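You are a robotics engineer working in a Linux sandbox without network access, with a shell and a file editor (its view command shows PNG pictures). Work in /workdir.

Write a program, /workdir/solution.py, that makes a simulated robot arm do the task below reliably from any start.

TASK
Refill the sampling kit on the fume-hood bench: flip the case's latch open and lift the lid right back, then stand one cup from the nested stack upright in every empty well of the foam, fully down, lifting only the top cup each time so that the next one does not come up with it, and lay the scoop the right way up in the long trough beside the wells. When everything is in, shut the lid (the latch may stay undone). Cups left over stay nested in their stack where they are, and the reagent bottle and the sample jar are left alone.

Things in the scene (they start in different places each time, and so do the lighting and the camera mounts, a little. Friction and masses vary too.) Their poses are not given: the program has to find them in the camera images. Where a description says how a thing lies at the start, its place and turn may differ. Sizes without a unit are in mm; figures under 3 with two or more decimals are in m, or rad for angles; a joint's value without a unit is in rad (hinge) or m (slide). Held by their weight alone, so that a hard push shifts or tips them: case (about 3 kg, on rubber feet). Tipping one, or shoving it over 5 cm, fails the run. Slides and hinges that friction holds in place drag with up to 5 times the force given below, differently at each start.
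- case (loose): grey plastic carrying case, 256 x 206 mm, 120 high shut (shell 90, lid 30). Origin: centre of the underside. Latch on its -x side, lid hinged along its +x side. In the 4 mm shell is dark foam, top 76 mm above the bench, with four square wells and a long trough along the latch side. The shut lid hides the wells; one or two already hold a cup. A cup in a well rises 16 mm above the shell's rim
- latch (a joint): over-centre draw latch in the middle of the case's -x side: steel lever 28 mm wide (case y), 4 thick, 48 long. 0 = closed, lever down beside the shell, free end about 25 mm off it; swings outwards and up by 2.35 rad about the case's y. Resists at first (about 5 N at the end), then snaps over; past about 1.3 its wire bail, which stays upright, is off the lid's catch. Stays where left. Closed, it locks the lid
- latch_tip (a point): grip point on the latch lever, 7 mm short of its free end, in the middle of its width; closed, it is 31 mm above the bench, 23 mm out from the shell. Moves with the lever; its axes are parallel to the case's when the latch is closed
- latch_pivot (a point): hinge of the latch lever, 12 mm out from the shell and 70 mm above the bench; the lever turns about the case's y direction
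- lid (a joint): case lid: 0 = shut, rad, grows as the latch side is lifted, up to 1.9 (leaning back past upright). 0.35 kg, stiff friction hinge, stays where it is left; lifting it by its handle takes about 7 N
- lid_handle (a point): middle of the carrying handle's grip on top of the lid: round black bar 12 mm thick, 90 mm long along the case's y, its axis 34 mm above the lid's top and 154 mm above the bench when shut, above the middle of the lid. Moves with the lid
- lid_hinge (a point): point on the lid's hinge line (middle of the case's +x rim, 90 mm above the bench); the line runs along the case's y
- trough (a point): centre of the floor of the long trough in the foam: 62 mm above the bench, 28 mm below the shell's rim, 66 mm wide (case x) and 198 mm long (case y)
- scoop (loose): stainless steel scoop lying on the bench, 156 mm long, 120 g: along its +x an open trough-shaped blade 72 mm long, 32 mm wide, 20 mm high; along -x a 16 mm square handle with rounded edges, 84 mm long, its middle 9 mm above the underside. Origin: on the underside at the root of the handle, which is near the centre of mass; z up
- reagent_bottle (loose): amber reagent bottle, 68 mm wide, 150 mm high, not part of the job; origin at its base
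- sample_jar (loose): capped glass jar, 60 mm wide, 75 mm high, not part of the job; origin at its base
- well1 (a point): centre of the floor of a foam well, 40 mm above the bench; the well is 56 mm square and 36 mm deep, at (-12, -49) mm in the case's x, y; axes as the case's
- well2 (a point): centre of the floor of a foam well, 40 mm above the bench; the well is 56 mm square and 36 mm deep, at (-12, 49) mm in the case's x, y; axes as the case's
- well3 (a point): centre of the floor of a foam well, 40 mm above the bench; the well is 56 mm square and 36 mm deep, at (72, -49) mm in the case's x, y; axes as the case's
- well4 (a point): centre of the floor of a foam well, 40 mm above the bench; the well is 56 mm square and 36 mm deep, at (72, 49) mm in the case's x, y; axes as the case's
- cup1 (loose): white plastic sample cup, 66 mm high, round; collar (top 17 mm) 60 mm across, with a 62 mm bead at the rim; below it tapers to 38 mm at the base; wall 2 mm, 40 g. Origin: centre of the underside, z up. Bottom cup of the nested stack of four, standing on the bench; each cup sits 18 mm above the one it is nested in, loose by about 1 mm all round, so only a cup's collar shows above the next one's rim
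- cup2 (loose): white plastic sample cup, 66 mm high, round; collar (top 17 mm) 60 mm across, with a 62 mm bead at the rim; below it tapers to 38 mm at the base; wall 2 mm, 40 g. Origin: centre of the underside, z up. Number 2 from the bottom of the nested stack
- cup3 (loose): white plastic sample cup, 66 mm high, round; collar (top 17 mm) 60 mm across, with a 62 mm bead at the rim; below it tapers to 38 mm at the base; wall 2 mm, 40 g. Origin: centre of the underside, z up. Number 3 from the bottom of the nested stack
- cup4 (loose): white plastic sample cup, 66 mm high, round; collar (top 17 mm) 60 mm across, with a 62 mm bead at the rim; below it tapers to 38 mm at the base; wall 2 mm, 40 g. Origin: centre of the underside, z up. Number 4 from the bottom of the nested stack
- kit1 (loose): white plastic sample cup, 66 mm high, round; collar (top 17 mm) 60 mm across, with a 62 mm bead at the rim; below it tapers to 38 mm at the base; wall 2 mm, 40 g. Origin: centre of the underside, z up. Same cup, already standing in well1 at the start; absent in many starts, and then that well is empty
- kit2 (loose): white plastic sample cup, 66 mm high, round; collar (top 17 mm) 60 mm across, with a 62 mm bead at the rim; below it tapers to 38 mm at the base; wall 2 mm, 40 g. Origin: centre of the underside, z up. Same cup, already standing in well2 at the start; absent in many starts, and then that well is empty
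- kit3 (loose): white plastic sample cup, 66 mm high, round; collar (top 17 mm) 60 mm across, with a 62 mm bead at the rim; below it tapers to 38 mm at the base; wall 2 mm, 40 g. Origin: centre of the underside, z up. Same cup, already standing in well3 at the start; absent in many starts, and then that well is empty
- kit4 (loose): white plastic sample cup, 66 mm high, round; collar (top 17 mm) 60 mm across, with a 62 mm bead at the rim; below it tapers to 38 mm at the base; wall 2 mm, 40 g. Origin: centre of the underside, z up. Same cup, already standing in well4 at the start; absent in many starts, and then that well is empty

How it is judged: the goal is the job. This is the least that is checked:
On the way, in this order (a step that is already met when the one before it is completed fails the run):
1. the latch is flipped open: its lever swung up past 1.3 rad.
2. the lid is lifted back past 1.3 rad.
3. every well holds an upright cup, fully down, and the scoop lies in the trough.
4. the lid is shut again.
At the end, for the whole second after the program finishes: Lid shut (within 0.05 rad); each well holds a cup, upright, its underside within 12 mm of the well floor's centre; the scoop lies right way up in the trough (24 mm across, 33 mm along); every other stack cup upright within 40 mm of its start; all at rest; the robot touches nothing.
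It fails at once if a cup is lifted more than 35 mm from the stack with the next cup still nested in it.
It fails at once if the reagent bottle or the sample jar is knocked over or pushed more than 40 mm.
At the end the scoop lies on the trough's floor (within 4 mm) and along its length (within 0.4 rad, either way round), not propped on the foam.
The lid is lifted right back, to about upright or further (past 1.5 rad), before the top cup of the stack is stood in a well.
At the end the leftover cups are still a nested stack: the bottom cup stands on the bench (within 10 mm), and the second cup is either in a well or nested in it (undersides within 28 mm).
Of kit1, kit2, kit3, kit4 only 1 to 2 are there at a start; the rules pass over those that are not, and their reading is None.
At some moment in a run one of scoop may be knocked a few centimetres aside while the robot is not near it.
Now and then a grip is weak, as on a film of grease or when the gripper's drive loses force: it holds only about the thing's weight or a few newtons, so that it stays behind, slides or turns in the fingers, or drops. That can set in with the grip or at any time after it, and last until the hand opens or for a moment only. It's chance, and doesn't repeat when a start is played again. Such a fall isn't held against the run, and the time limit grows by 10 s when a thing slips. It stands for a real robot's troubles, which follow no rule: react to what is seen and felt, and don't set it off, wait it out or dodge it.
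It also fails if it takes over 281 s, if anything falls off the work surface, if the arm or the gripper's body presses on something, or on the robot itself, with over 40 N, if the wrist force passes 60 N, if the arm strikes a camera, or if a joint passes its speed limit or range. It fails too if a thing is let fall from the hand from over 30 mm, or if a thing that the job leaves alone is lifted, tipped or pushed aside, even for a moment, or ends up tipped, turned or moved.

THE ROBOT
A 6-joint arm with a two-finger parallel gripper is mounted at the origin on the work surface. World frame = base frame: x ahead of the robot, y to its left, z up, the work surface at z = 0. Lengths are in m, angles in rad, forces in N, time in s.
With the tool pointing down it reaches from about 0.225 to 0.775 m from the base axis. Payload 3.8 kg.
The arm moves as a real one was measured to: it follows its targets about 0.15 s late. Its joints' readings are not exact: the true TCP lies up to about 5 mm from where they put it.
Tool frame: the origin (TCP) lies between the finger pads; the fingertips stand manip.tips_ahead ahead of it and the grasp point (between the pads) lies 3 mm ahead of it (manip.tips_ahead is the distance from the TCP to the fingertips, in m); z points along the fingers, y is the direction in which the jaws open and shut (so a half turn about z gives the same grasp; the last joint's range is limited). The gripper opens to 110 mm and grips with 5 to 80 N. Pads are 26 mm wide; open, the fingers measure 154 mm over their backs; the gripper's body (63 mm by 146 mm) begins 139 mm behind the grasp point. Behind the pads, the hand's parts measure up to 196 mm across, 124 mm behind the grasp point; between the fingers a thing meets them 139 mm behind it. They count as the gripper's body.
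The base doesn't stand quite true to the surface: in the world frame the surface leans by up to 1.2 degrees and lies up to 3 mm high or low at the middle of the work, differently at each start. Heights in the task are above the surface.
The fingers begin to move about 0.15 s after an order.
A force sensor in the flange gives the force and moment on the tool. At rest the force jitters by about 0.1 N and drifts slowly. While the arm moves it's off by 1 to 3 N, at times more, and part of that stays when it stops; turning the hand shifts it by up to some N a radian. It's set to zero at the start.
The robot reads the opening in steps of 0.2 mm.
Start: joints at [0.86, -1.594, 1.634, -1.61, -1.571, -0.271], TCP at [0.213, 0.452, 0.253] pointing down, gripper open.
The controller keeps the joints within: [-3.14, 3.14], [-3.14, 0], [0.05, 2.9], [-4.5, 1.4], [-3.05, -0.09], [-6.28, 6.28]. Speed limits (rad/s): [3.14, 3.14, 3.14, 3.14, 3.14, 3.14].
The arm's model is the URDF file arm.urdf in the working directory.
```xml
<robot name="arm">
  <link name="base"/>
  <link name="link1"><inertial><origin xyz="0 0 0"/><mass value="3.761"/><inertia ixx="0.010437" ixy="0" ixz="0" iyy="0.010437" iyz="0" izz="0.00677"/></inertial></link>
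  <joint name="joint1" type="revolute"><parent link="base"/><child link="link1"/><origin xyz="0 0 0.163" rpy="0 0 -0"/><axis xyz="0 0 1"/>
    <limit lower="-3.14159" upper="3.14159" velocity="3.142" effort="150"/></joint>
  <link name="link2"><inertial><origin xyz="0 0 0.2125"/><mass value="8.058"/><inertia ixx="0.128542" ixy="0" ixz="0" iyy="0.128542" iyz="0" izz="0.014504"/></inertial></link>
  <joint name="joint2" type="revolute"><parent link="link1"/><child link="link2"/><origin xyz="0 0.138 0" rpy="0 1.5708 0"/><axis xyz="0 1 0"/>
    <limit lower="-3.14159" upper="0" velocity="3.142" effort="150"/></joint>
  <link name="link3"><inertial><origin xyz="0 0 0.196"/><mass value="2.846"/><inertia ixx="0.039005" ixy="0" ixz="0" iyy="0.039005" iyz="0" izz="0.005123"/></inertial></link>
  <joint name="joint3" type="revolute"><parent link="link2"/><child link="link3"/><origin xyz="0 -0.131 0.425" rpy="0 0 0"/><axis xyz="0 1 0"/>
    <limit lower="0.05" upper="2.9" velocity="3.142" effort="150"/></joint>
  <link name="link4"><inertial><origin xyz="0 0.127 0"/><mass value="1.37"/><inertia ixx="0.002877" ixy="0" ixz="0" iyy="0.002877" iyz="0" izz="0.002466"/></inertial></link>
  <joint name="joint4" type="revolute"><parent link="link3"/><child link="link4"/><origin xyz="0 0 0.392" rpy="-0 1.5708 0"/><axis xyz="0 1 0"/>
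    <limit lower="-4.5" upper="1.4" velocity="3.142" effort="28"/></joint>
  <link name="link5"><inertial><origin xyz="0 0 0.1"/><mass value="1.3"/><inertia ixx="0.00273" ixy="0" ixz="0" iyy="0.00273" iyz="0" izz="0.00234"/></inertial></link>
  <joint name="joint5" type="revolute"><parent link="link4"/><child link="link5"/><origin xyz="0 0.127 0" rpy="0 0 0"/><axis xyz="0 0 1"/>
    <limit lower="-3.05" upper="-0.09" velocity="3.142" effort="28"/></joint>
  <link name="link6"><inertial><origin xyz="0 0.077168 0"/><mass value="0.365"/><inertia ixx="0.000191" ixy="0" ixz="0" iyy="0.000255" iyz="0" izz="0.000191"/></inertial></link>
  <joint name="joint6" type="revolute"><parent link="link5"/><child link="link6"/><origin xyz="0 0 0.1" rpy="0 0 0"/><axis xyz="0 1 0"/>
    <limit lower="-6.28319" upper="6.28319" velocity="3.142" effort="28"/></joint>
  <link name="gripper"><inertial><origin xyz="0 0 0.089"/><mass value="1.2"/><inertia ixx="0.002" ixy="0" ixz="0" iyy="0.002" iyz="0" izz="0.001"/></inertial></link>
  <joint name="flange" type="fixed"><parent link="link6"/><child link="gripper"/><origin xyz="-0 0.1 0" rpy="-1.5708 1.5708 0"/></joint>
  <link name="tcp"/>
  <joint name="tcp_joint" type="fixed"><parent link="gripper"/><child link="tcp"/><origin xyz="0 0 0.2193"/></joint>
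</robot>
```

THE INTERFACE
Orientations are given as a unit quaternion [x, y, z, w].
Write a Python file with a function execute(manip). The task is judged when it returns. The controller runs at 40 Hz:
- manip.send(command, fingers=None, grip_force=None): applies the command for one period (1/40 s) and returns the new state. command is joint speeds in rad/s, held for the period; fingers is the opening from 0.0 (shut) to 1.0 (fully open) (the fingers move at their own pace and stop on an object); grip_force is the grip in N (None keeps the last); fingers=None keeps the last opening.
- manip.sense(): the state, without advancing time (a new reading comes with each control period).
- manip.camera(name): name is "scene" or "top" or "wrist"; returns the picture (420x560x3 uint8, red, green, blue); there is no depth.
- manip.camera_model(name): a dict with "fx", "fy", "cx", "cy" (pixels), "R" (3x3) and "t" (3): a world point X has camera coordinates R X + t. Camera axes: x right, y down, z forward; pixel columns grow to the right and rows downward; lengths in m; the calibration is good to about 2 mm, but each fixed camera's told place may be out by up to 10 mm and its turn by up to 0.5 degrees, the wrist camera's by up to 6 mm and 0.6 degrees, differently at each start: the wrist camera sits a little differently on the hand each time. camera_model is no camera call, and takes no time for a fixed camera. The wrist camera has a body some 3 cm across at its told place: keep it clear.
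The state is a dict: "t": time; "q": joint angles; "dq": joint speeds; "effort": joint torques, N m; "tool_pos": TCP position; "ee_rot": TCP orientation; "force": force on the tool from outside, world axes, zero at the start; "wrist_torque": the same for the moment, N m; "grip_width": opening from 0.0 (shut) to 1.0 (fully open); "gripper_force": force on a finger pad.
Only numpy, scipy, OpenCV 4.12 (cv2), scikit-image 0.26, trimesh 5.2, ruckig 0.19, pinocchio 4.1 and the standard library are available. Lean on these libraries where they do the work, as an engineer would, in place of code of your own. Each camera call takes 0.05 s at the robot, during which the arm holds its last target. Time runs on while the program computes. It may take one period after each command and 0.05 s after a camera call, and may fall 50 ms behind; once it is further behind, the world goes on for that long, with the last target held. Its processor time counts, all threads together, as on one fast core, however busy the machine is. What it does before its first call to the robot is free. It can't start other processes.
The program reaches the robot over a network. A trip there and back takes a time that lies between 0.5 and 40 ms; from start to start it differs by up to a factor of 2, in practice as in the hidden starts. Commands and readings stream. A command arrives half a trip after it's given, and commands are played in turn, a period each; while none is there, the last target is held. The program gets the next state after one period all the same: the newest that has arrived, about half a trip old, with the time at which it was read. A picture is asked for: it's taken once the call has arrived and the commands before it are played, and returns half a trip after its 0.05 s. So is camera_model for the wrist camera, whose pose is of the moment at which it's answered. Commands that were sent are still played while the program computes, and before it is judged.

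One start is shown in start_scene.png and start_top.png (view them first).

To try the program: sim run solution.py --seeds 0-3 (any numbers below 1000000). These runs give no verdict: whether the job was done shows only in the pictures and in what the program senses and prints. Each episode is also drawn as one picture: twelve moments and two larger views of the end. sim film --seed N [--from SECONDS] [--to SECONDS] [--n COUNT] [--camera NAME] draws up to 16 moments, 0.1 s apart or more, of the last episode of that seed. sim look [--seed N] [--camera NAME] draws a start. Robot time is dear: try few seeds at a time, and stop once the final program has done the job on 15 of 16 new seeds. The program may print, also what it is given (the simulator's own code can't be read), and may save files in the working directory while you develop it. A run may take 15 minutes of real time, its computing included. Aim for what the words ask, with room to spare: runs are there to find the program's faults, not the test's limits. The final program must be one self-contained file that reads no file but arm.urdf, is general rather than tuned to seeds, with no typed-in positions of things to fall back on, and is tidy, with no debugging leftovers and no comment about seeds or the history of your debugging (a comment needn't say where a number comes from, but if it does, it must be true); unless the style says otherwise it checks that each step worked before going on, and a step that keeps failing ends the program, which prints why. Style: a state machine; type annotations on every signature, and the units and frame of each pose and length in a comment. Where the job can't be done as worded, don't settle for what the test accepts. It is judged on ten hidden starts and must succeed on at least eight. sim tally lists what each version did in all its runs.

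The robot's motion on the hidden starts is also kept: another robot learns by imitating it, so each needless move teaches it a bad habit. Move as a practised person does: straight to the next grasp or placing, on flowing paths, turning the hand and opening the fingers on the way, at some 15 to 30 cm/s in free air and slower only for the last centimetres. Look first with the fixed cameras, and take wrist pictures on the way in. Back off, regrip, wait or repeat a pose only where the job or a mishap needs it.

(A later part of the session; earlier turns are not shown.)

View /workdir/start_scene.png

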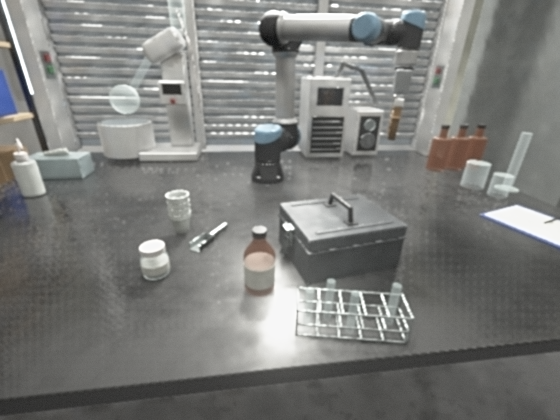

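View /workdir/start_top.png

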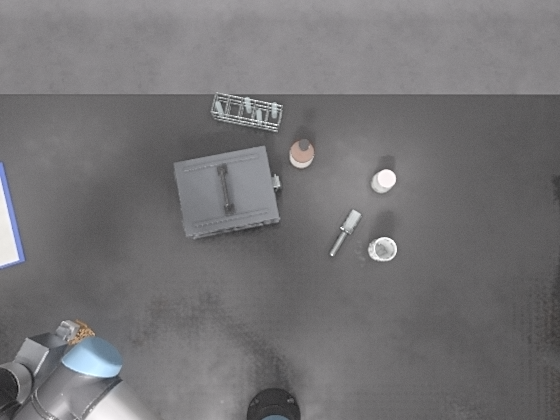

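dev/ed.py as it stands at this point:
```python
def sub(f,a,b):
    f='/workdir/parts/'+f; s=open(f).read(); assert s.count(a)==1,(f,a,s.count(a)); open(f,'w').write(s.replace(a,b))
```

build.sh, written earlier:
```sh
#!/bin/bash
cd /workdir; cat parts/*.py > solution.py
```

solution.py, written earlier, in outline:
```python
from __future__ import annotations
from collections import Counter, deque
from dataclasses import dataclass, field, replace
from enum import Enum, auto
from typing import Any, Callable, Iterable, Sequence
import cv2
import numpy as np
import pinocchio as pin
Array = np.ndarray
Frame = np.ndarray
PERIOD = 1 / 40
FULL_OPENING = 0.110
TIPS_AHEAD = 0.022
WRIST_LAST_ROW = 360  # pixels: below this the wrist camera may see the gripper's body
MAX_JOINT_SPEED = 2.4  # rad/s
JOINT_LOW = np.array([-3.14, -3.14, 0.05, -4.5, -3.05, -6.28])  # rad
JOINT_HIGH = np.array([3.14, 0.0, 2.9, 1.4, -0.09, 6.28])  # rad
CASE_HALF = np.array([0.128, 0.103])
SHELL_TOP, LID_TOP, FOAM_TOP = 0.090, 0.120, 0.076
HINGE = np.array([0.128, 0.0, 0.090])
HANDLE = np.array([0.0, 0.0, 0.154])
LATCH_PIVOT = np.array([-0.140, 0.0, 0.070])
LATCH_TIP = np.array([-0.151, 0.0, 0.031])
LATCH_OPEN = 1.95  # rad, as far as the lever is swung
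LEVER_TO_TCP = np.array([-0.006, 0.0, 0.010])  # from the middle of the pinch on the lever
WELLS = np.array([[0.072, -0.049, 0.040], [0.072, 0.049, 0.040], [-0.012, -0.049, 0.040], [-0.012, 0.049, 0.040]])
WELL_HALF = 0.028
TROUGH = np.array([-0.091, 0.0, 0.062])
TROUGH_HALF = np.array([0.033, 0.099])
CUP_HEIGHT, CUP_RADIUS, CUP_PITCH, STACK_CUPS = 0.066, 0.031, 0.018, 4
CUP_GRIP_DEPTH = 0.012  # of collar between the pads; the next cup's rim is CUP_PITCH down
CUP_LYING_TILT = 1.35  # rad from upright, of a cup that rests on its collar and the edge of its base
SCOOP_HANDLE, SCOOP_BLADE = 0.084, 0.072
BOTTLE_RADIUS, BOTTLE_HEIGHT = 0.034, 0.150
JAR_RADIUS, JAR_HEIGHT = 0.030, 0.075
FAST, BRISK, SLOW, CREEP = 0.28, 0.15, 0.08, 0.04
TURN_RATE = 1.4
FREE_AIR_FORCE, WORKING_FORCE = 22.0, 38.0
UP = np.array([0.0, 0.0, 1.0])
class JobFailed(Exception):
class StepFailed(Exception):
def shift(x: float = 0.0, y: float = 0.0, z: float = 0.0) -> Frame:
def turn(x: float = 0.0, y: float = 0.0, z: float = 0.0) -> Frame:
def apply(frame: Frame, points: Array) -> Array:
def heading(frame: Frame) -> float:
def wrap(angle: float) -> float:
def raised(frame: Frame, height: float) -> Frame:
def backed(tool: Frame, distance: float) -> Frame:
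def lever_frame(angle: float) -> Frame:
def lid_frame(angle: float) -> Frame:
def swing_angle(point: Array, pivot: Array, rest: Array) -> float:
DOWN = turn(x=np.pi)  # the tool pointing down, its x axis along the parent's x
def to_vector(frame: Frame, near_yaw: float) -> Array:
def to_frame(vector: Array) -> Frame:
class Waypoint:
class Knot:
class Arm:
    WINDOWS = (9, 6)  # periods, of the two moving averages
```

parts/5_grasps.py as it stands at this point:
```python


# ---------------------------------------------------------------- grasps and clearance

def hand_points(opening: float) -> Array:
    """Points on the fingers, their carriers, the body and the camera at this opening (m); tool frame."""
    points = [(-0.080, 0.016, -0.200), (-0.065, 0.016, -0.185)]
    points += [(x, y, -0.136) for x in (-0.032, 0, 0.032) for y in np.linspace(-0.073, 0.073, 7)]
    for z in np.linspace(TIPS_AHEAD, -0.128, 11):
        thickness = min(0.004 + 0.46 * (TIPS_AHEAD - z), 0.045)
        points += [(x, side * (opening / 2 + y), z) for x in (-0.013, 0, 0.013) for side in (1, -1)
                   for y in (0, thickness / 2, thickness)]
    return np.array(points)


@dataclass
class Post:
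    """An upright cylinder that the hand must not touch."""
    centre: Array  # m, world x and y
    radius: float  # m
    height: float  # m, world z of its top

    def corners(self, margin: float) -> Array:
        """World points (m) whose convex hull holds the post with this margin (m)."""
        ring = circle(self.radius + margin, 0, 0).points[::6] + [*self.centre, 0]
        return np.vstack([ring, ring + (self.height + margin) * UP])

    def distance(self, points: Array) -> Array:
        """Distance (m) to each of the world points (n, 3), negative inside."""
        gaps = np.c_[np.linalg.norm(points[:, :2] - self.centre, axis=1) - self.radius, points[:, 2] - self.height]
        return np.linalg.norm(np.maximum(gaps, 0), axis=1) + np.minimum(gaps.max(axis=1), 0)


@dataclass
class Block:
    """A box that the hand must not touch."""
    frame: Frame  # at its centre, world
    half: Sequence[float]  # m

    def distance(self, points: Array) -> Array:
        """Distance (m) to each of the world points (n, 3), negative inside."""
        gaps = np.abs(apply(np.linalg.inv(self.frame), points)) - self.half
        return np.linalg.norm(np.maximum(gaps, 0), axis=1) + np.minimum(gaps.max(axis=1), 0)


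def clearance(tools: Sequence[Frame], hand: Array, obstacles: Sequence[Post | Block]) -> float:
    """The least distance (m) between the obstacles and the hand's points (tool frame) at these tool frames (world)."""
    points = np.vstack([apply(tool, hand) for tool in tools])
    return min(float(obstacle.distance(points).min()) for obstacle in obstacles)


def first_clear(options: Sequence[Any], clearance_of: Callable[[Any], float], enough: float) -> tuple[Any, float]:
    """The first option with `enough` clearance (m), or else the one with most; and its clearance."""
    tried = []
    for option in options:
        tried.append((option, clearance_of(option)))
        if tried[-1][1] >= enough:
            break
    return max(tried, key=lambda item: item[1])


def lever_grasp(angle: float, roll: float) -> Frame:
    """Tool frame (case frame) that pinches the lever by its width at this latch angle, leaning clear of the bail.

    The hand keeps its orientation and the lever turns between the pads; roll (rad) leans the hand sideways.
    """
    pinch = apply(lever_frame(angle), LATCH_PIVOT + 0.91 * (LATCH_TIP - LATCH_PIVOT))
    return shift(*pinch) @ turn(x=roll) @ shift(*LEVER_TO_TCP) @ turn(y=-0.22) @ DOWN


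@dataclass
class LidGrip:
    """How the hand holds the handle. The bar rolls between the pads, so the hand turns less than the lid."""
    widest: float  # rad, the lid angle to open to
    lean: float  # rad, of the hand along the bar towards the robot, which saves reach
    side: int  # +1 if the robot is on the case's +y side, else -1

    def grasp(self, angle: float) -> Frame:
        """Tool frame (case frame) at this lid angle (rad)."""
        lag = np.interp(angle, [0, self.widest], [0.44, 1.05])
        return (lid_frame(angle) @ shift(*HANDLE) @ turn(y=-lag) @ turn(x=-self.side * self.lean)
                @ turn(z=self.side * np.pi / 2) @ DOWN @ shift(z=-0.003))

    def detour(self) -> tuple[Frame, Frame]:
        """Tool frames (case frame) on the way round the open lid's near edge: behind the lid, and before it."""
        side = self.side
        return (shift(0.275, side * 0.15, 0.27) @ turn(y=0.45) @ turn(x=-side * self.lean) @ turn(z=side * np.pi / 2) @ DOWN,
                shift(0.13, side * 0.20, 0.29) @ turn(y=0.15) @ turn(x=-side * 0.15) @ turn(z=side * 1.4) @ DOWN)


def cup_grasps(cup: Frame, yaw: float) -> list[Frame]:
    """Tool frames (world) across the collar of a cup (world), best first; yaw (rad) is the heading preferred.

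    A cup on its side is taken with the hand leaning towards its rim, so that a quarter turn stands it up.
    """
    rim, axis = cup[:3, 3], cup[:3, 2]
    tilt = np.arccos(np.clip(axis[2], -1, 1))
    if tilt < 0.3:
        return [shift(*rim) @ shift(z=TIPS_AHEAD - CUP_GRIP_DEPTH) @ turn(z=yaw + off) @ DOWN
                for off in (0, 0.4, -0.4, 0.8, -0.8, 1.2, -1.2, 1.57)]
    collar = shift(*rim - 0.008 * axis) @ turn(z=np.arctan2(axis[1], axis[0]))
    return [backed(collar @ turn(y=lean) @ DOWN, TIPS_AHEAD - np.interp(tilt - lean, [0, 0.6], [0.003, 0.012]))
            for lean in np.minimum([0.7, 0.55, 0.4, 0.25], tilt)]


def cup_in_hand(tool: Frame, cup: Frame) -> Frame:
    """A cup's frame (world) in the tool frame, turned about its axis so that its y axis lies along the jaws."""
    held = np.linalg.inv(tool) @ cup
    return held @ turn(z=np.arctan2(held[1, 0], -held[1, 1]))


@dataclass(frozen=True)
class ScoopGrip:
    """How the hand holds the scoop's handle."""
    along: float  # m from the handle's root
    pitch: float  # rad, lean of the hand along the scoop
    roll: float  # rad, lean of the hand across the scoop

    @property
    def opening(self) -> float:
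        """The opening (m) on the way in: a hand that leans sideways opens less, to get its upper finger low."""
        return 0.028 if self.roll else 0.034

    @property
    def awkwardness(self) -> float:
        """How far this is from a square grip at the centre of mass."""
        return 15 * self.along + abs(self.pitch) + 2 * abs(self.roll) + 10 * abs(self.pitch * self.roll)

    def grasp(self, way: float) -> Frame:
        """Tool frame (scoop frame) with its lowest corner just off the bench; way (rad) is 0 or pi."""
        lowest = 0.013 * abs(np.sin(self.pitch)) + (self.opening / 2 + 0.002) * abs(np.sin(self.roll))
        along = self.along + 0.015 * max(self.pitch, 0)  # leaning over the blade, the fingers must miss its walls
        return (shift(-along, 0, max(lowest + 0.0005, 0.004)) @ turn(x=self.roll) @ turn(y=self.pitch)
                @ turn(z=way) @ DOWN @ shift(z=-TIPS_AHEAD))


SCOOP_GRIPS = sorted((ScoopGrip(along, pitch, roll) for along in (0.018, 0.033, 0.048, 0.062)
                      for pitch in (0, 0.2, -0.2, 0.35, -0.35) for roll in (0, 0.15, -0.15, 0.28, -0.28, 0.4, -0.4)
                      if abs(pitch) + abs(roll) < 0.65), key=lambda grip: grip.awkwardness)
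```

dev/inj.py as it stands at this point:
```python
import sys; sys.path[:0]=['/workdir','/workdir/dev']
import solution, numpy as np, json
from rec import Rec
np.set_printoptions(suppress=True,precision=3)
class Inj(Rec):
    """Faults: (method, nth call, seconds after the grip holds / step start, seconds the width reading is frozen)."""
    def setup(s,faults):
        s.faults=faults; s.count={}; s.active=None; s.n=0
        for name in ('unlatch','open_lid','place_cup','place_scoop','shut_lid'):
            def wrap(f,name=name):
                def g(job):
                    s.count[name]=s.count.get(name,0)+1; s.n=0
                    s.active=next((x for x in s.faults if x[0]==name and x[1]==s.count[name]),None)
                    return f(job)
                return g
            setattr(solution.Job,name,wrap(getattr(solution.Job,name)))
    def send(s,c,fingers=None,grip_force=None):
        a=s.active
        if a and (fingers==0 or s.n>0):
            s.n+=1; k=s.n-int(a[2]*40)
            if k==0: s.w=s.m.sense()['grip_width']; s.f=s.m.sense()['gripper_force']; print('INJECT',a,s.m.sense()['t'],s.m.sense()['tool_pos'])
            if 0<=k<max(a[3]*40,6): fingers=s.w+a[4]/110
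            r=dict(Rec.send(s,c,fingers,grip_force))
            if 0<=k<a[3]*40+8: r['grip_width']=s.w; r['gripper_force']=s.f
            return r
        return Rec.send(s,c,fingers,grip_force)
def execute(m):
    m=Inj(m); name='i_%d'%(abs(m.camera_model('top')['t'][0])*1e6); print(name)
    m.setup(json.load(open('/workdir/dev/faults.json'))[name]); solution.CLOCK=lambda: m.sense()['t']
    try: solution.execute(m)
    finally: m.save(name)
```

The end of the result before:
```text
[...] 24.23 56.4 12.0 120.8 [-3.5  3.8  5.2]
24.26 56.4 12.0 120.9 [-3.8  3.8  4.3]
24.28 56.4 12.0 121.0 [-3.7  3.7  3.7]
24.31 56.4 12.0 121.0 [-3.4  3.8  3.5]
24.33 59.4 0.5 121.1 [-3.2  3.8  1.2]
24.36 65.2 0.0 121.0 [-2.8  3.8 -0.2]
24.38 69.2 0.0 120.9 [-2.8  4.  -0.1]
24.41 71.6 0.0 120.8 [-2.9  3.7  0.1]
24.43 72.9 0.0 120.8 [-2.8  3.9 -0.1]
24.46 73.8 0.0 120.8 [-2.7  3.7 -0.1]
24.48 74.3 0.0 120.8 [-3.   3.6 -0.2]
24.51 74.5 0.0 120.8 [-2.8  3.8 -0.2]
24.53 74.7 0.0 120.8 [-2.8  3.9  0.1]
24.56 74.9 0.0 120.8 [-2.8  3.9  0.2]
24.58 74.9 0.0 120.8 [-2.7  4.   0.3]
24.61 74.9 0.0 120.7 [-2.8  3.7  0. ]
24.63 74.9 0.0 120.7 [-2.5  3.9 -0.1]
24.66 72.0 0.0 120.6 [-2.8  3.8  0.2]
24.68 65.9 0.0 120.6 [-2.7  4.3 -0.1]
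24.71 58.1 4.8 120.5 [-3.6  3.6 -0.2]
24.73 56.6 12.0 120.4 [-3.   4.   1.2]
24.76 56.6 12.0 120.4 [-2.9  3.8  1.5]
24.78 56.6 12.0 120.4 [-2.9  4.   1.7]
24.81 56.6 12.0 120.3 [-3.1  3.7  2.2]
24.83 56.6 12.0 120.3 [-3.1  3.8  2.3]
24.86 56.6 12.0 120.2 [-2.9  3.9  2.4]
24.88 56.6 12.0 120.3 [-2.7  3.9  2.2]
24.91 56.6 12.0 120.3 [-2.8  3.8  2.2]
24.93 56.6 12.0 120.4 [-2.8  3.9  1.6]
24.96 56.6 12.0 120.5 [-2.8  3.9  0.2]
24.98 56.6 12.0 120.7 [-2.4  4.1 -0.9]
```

```bash
cd /workdir/dev; python3 - <<'E'
import pickle,numpy as np,glob
for f in sorted(glob.glob('../data/[ri]_*.pkl')):
    d=pickle.load(open(f,'rb')); log=d['log']
    fing=np.array([l[1] if l[1] is not None else np.nan for l in log]); F=np.array([l[2]['gripper_force'] for l in log]); t=np.array([l[2]['t'] for l in log]); w=np.array([l[2]['grip_width']*110 for l in log])
    i=0;out=[];n=0
    while i<len(log):
        if fing[i]==0:
            j=i
            while j<len(log) and fing[j]==0: j+=1
            seg=F[i:j]; 
            if seg.max()>5:
                n+=1
                k=np.argmax(seg>0.9*seg.max()); low=np.where(seg[k:]<0.6*seg.max())[0]
                if len(low): out.append((round(t[i+k],1),'w%.0f'%w[i+k],'after %.2f'%(t[i+k+low[0]]-t[i+k]),'for %.2f'%(len(low)/40),'of %.1f'%((j-i-k)/40),'min %.1f'%seg[k:].min(),'wend %.0f'%w[j-1]))
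            i=j
        else: i+=1
    print(f[8:],n,out)
E
sim tally | tail -30
```

```text
i_11411.pkl 4 []
i_5394.pkl 9 [(np.float64(15.6), 'w57', 'after 0.03', 'for 0.25', 'of 0.3', 'min 1.4', 'wend 60')]
r_11411.pkl 6 []
r_16262.pkl 7 []
r_19529.pkl 7 []
r_21696.pkl 8 [(np.float64(15.6), 'w59', 'after 0.20', 'for 0.25', 'of 0.4', 'min 0.9', 'wend 60'), (np.float64(23.1), 'w57', 'after 0.33', 'for 0.05', 'of 1.0', 'min 4.3', 'wend 56')]
r_30179.pkl 6 []
r_384.pkl 8 [(np.float64(15.5), 'w57', 'after 0.20', 'for 0.25', 'of 0.4', 'min 1.3', 'wend 59')]
r_43505.pkl 7 []
r_5394.pkl 6 []
r_9392.pkl 7 []
r_9612.pkl 8 [(np.float64(16.8), 'w57', 'after 0.03', 'for 2.73', 'of 2.8', 'min 5.9', 'wend 57')]
r_9970.pkl 6 []
version 1, dev/grab.py: 2 runs, on seeds 0-1; peak wrist force 0 N, highest fall 0 mm, largest shift of a thing to be left alone 0 mm
version 2, dev/grab.py: 22 runs, on seeds 2-23; peak wrist force 0 N, highest fall 0 mm, largest shift of a thing to be left alone 0 mm
version 3, dev/ex1.py: 1 runs, on seeds 3; peak wrist force 2 N, highest fall 0 mm, largest shift of a thing to be left alone 0 mm
version 4, dev/ex2.py: 1 runs, on seeds 3; peak wrist force 17 N, highest fall 0 mm, largest shift of a thing to be left alone 0 mm
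version 5, dev/run.py: 8 runs, on seeds 0-5; peak wrist force 51 N, highest fall 1 mm, largest shift of a thing to be left alone 0 mm
version 6, dev/run.py: 13 runs, on seeds 0-2,5,115,129,158,174,176; peak wrist force 32 N, highest fall 1 mm, largest shift of a thing to be left alone 0 mm
version 7, dev/inj.py: 4 runs, on seeds 3-4; peak wrist force 19 N, highest fall 118 mm, largest shift of a thing to be left alone 0 mm
The program as it stands hasn't run.
```

```bash
cd /workdir/dev; cat lib.py; cat > t30.py <<'E'
import sys; sys.path[:0]=['/workdir','/workdir/dev']
import os; os.chdir('/workdir')
import solution as S, numpy as np, pickle
np.set_printoptions(suppress=True,precision=3)
d=pickle.load(open('data/i_11411.pkl','rb'))
print([(p['name'],round(p['a']['t'],1)) for p in d['pics']])
E
python3 t30.py
```

```text
from common import *
import sys,time; sys.path.insert(0,'/workdir')
import os; os.chdir('/workdir')
from solution import *
from scipy.spatial.transform import Rotation
np.set_printoptions(suppress=True,linewidth=170,precision=4)
class Fake:
    def __init__(s,st): s.st=st
    def sense(s): return s.st
def draw(v,ol,f,k=2,im=None,col=(0,255,0)):
    if im is None: im=cv2.resize(v.image,None,fx=k,fy=k,interpolation=cv2.INTER_CUBIC)
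    for p in v.project(apply(f,ol.points)):
        if np.abs(p).max()<2000: cv2.circle(im,np.int32((p+.5)*k),1,col,-1)
    return im
def vec(f): return np.r_[f[:3,3]*1e3,np.degrees(Rotation.from_matrix(f[:3,:3]).as_euler('xyz'))].round(2)
class Replay:
    """Eyes over a recording."""
    def __init__(s,name):
        r=s.r=pickle.load(open('/workdir/data/%s.pkl'%name,'rb')); s.P=r['pics']; s.tips_ahead=.022
        s.i=0; s.after=True; s.arm=Arm(s); s.after=False; s.eyes=Eyes(s,s.arm)
    def sense(s): return s.P[s.i]['b' if s.after else 'a']
    def camera(s,n): s.after=True; return s.P[s.i]['im']
    def camera_model(s,n): return s.r['models'][n][0]
    def view(s,i):
        s.i=i; s.after=False; n=s.P[i]['name']
        return s.eyes.wrist() if n=='wrist' else s.eyes.top()
[('wrist', 0.0), ('top', 0.1), ('wrist', 2.0), ('wrist', 3.2), ('wrist', 7.2), ('wrist', 13.8), ('top', 14.8), ('wrist', 15.1), ('top', 17.6), ('wrist', 18.7)]
```

```bash
cd /workdir/dev; cat > t30.py <<'E'
from lib import *
import solution as S
S.DBG=lambda *a:None
R=Replay('i_11411'); b=Bench(R.view(1),R.arm.frame[:3,3])
b.sight_shut_case(R.view(2)); b.sight_lever(R.view(3)); b.sight_shut_case(R.view(4)); b.sight_stack(R.view(5)); b.count_cups(R.view(6))
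b.latch_angle=1.9;b.lid_angle=1.8
v=R.view(9); old=b.case.copy()
print(b.sight_interior(v))
fit=b.fit_fallen_cup(v,np.array([348.6,67.3])); print(fit.matched, vec(np.linalg.inv(b.case)@fit.frame))
cup=fit.frame; obs=b.obstacles(cup[:3,3]); hand=hand_points(0.078)
for g in cup_grasps(cup,heading(b.case)):
    print(vec(np.linalg.inv(b.case)@g),[round(clearance([g,backed(g,.05)],hand,[o]),4) for o in obs])
cv2.imwrite('pics/t.png',draw(v,cup_outline(v,cup),cup)[...,::-1])
E
python3 t30.py
```

```text
[[ 1.      0.0003 -0.0007  0.0039]
 [-0.0002  1.      0.0018  0.0029]
 [ 0.0007 -0.0018  1.      0.0013]
 [ 0.      0.      0.      1.    ]]
0.6179775280898876 [-80.17  18.53  99.73 -20.1   74.28 -90.93]
[ -80.55   19.56  105.28 -179.9    41.21  -70.04] [-0.0075, 0.0089, 0.1162, 0.1509, 0.1517, 0.1581, 0.3433, 0.2172, 0.0581, 0.0289]
[ -80.98   20.74  106.11 -179.91   32.61  -70.05] [-0.0082, 0.0086, 0.126, 0.1556, 0.1555, 0.1608, 0.345, 0.2174, 0.069, 0.0359]
[ -81.43   21.98  106.83 -179.92   24.02  -70.07] [-0.0086, 0.0088, 0.1307, 0.1606, 0.1598, 0.1642, 0.3468, 0.218, 0.0779, 0.0414]
[ -81.91   23.3   107.33 -179.92   15.42  -70.08] [-0.0083, 0.0093, 0.1355, 0.1659, 0.1646, 0.168, 0.3485, 0.2176, 0.0857, 0.0464]
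```

```bash
cd /workdir/dev; python3 - <<'E'
from ed import sub
sub('5_grasps.py','''    collar = shift(*rim - 0.008 * axis) @ turn(z=np.arctan2(axis[1], axis[0]))
    return [backed(collar @ turn(y=lean) @ DOWN, TIPS_AHEAD - np.interp(tilt - lean, [0, 0.6], [0.003, 0.012]))
            for lean in np.minimum([0.7, 0.55, 0.4, 0.25], tilt)]''','''    collar, along = shift(*rim - 0.008 * axis), turn(z=np.arctan2(axis[1], axis[0]))
    return [backed(collar @ turn(*roll * axis) @ along @ turn(y=lean) @ DOWN,
                   TIPS_AHEAD - np.interp(tilt - lean, [0, 0.6], [0.003, 0.012 - 0.012 * abs(roll)]))
            for roll in (0, 0.3, -0.3) for lean in np.minimum([0.7, 0.55, 0.4, 0.25], tilt)]''')
E
../build.sh; python3 t30.py | tail -12; cd ..
cat > dev/faults.json <<'E'
{"i_11411":[["open_lid",1,0.45,0.6,30],["place_cup",1,1.3,0.2,12],["place_scoop",1,1.4,0.2,12]]}
E
sim run dev/inj.py --seeds 3
```

```text
[ -80.55   19.56  105.28 -179.9    41.21  -70.04] [-0.0075, 0.0089, 0.1162, 0.1509, 0.1517, 0.1581, 0.3433, 0.2172, 0.0581, 0.0289]
[ -80.98   20.74  106.11 -179.91   32.61  -70.05] [-0.0082, 0.0086, 0.126, 0.1556, 0.1555, 0.1608, 0.345, 0.2174, 0.069, 0.0359]
[ -81.43   21.98  106.83 -179.92   24.02  -70.07] [-0.0086, 0.0088, 0.1307, 0.1606, 0.1598, 0.1642, 0.3468, 0.218, 0.0779, 0.0414]
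[ -81.91   23.3   107.33 -179.92   15.42  -70.08] [-0.0083, 0.0093, 0.1355, 0.1659, 0.1646, 0.168, 0.3485, 0.2176, 0.0857, 0.0464]
[ -81.85   16.5   107.63 -158.48   38.51  -51.8 ] [-0.0091, 0.0081, 0.1411, 0.1363, 0.137, 0.1387, 0.3289, 0.222, 0.0816, 0.0384]
[ -82.85   17.88  108.75 -160.55   30.46  -55.45] [-0.0108, 0.0078, 0.1488, 0.137, 0.1371, 0.1384, 0.3277, 0.2223, 0.0899, 0.0441]
[ -83.84   19.42  109.65 -161.93   22.32  -58.53] [-0.0123, 0.0075, 0.1563, 0.1387, 0.1385, 0.1387, 0.3268, 0.2228, 0.0964, 0.0487]
[ -84.81   21.09  110.29 -162.78   14.13  -61.27] [-0.0124, 0.0066, 0.1632, 0.1411, 0.1409, 0.1409, 0.3264, 0.2188, 0.1011, 0.052]
[-77.6   18.03 107.63 158.66  38.56 -88.28] [0.0013, 0.0129, 0.0844, 0.1741, 0.1727, 0.1757, 0.3631, 0.2184, 0.0349, 0.0174]
[-77.73  19.74 108.75 160.72  30.49 -84.67] [0.0005, 0.014, 0.0892, 0.1807, 0.1803, 0.1819, 0.3675, 0.2179, 0.0448, 0.026]
[-77.95  21.55 109.66 162.08  22.35 -81.61] [0.0009, 0.0153, 0.0948, 0.186, 0.1864, 0.1885, 0.3711, 0.2177, 0.0555, 0.0332]
[-78.28  23.46 110.3  162.93  14.15 -78.89] [0.0013, 0.017, 0.1011, 0.1898, 0.1915, 0.1953, 0.3736, 0.2177, 0.0665, 0.0394]
seed 3: ran (40.98 s, 1.9 s of it while the program computed)
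  peaks (forces smoothed over 0.04 s; joint_speed as a share of its limit): {'wrist_N': 29.82, 'joint_speed': 0.4}
  printed:
    i_11411
      0.21 LidGrip(widest=1.8, lean=0.25, side=1)
      0.21 latch roll 0 0.087
      2.07 case fit 0.728
      2.07 the case [-0.045  3.151  0.882]
      3.22 case fit 0.714
      3.22 the latch [0.163 0.056 0.086]
      4.27 grip the latch 25.635 [-1.587 -0.22   1.563]
      5.49 let go [ -2.596 -10.03   -1.3  ]
      5.74 next OPEN_LID
      7.24 case fit 0.795
      7.24 the lid [-2.393  0.301 -0.18 ]
      8.32 grip the lid's handle 9.061 [-0.506 -2.691 -0.332]
    INJECT ['open_lid', 1, 0.45, 0.6, 30] 8.4167 [0.564 0.176 0.158]
    OPEN_LID: the lid's handle slipped
      9.44 let go [ 3.742  4.534 -0.53 ]
     10.65 lid 0.603 0.588 [0.11 0.4  0.41 0.58 0.59 0.6  0.2  0.19 0.08]
     10.65 next OPEN_LID
     11.72 grip the lid's handle 9.061 [ 0.584  6.275 -5.724]
     13.28 swing [ 1.  2.  1.  7.  7. 20. 26. 30. 28. 29. 28.] [-0.406  3.68  14.223]
     13.28 let go [ 6.024  3.414 18.398]
     13.57 next FETCH_CUP
     13.57 room 0.171
     16.68 rim fit 0.944 [ 0.414 -0.159  0.119]
     16.68 the cup [-0.107  2.345 -2.207]
     17.61 wells [ 0.601 -0.257  0.672 -0.048]
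     17.91 grip the cup 57.901 [-0.295  0.648  0.124]
     17.96 depth 11.597 0.678
     17.96 next PLACE_CUP
    INJECT ['place_cup', 1, 1.3, 0.2, 12] 19.2333 [ 0.449 -0.016  0.222]
    PLACE_CUP: the cup slipped
     19.88 let go [ 0.75   0.972 -0.685]
     20.36 next FIND_CUP
     21.88 fallen None [426.102  19.729] (0.5971489908827828, array([[0.513, 0.219, 0.83 ],
           [0.487, 0.049, 0.124]]))
     21.88 next FETCH_CUP
     21.88 room 0.025
     22.98 fallen fit 0.302
     23.33 fallen fit 0.349
    FETCH_CUP: the cup does not show in the wrist picture
     23.96 next FIND_CUP
     25.94 fallen None [425.748  19.734] (0.6194478061177362, array([[0.512, 0.22 , 0.83 ],
           [0.487, 0.049, 0.125]]))
     25.94 next FETCH_CUP
     25.94 room 0.025
     27.05 fallen fit 0.427
     27.40 fallen fit 0.166
    FETCH_CUP: the cup does not show in the wrist picture
     28.02 next FIND_CUP
     30.02 fallen None [425.75   19.729] (0.5817676932856795, array([[0.516, 0.212, 0.83 ],
           [0.487, 0.049, 0.125]]))
     30.02 next FETCH_CUP
     30.02 room 0.026
     31.12 fallen fit 0.45
     31.48 fallen fit 0.245
    FETCH_CUP: the cup does not show in the wrist picture
     32.10 next FIND_CUP
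     34.03 fallen None [425.761  19.732] (0.574494501452119, array([[0.506, 0.28 , 0.816],
           [0.487, 0.051, 0.126]]))
     34.03 next FETCH_CUP
     34.03 room 0.021
     35.09 fallen fit 0.151
     35.44 fallen fit 0.148
    FETCH_CUP: the cup does not show in the wrist picture
     36.07 next FIND_CUP
     38.02 fallen None [425.891  19.764] (0.6258811197451554, array([[0.516, 0.203, 0.832],
           [0.487, 0.049, 0.124]]))
     38.02 next FETCH_CUP
     38.02 room 0.026
     39.12 fallen fit 0.304
     39.48 fallen fit 0.297
    FETCH_CUP: the cup does not show in the wrist picture
    Stopped: FETCH_CUP failed 5 times, the last because the cup does not show in the wrist picture
seed 3 drawn, picture: /workdir/pics/film_52_3.png
1 run
```

View /workdir/pics/film_52_3.png

```bash
cd /workdir; sim film --seed 3 --from 10.5 --to 13.8 --n 12 --camera wrist; cd dev; python3 - <<'E'
import pickle,numpy as np
d=pickle.load(open('../data/i_11411.pkl','rb'))
for l in d['log'][::3]:
    s=l[2]
    if 11.3<s['t']<13.7: print(round(s['t'],2), round(s['grip_width']*110,1), round(s['gripper_force'],1), np.round(np.array(s['tool_pos'])*1e3), np.round(s['force'],1))
print([(i,p['name'],round(p['a']['t'],1)) for i,p in enumerate(d['pics'])])
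E
```

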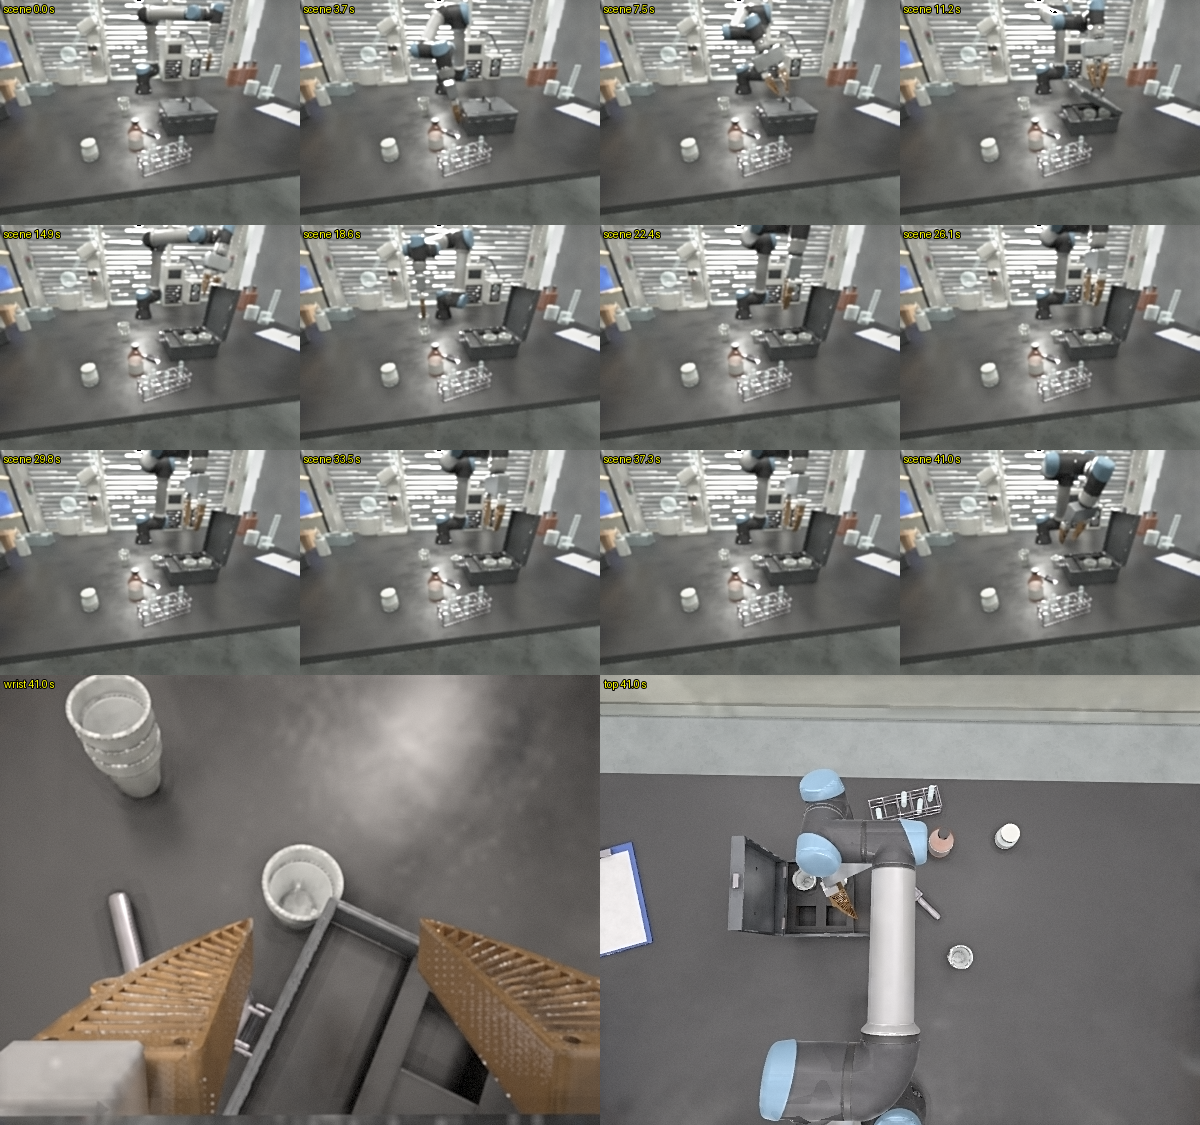

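```text
picture: /workdir/pics/part_1_3.png
11.35 30.1 0.0 [558. 233. 226.] [ 0.3 -1.  -0.1]
11.43 30.1 0.0 [559. 233. 222.] [ 0.2 -1.4 -0.5]
11.5 30.1 0.0 [559. 234. 220.] [ 0.  -1.2 -0.5]
11.57 30.1 0.0 [560. 234. 219.] [-0.1 -1.3 -0. ]
11.65 13.3 5.2 [560. 234. 219.] [ 1.1 10.3 -8.3]
11.72 9.1 22.0 [559. 235. 218.] [-0.6  5.1 -3.9]
11.8 9.1 22.0 [559. 235. 218.] [-1.   4.6 -4. ]
11.88 9.1 22.0 [559. 235. 218.] [-0.6  1.2 -5. ]
11.95 9.1 22.0 [559. 235. 219.] [  2.   -8.1 -10.2]
12.03 9.1 22.0 [559. 239. 220.] [ -2.6 -13.6  -3.4]
12.1 9.1 22.0 [559. 245. 224.] [ -7.9 -19.    5.9]
12.18 9.1 22.0 [559. 253. 228.] [ -3.7 -17.7   7.5]
12.25 9.1 22.0 [559. 263. 232.] [ -4.6 -19.1  14. ]
12.32 9.1 22.0 [558. 274. 235.] [ -5.1 -19.4  18.9]
12.4 9.1 22.0 [558. 284. 238.] [ -5.  -18.5  23. ]
12.47 9.1 22.0 [557. 295. 241.] [ -4.7 -17.6  24.7]
12.55 9.1 22.0 [557. 307. 242.] [ -2.4 -15.5  25.8]
12.62 9.1 22.0 [556. 318. 243.] [ -0.6 -13.1  26.4]
12.7 9.1 22.0 [556. 329. 243.] [ 1.  -9.  27.1]
12.78 9.1 22.0 [555. 341. 242.] [ 2.  -7.5 28.3]
12.85 9.1 22.0 [555. 352. 240.] [ 2.  -5.5 28. ]
12.93 9.1 22.0 [554. 363. 237.] [ 3.  -1.6 29.2]
13.0 9.1 22.0 [554. 374. 233.] [ 2.2  1.  29.9]
13.07 9.1 22.0 [554. 384. 229.] [ 2.8  2.8 29.5]
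13.15 9.1 22.0 [554. 392. 225.] [ 4.9  4.8 25.6]
13.22 9.1 22.0 [553. 397. 223.] [ 5.2  3.2 20.7]
13.3 9.1 22.0 [553. 400. 221.] [ 5.8 -0.3 14.7]
13.38 9.1 22.0 [553. 401. 221.] [ 6.3 -3.2 10.2]
13.45 12.2 0.5 [553. 401. 221.] [ 1.5 -2.   2.5]
13.53 23.6 0.0 [553. 402. 220.] [ 0.5 -1.1 -0.1]
13.6 26.3 0.0 [553. 402. 221.] [ 0.4 -1.2 -0.1]
13.68 27.0 0.0 [553. 402. 221.] [ 0.6 -1.3 -0. ]
[(0, 'wrist', 0.0), (1, 'top', 0.1), (2, 'wrist', 2.0), (3, 'wrist', 3.2), (4, 'wrist', 7.2), (5, 'wrist', 10.5), (6, 'wrist', 16.6), (7, 'top', 17.6), (8, 'wrist', 17.9), (9, 'top', 20.4), (10, 'wrist', 21.5), (11, 'wrist', 22.9), (12, 'wrist', 23.3), (13, 'top', 24.0), (14, 'wrist', 25.5), (15, 'wrist', 27.0), (16, 'wrist', 27.4), (17, 'top', 28.0), (18, 'wrist', 29.6), (19, 'wrist', 31.1), (20, 'wrist', 31.4), (21, 'top', 32.1), (22, 'wrist', 33.7), (23, 'wrist', 35.0), (24, 'wrist', 35.4), (25, 'top', 36.1), (26, 'wrist', 37.6), (27, 'wrist', 39.1), (28, 'wrist', 39.4)]
```

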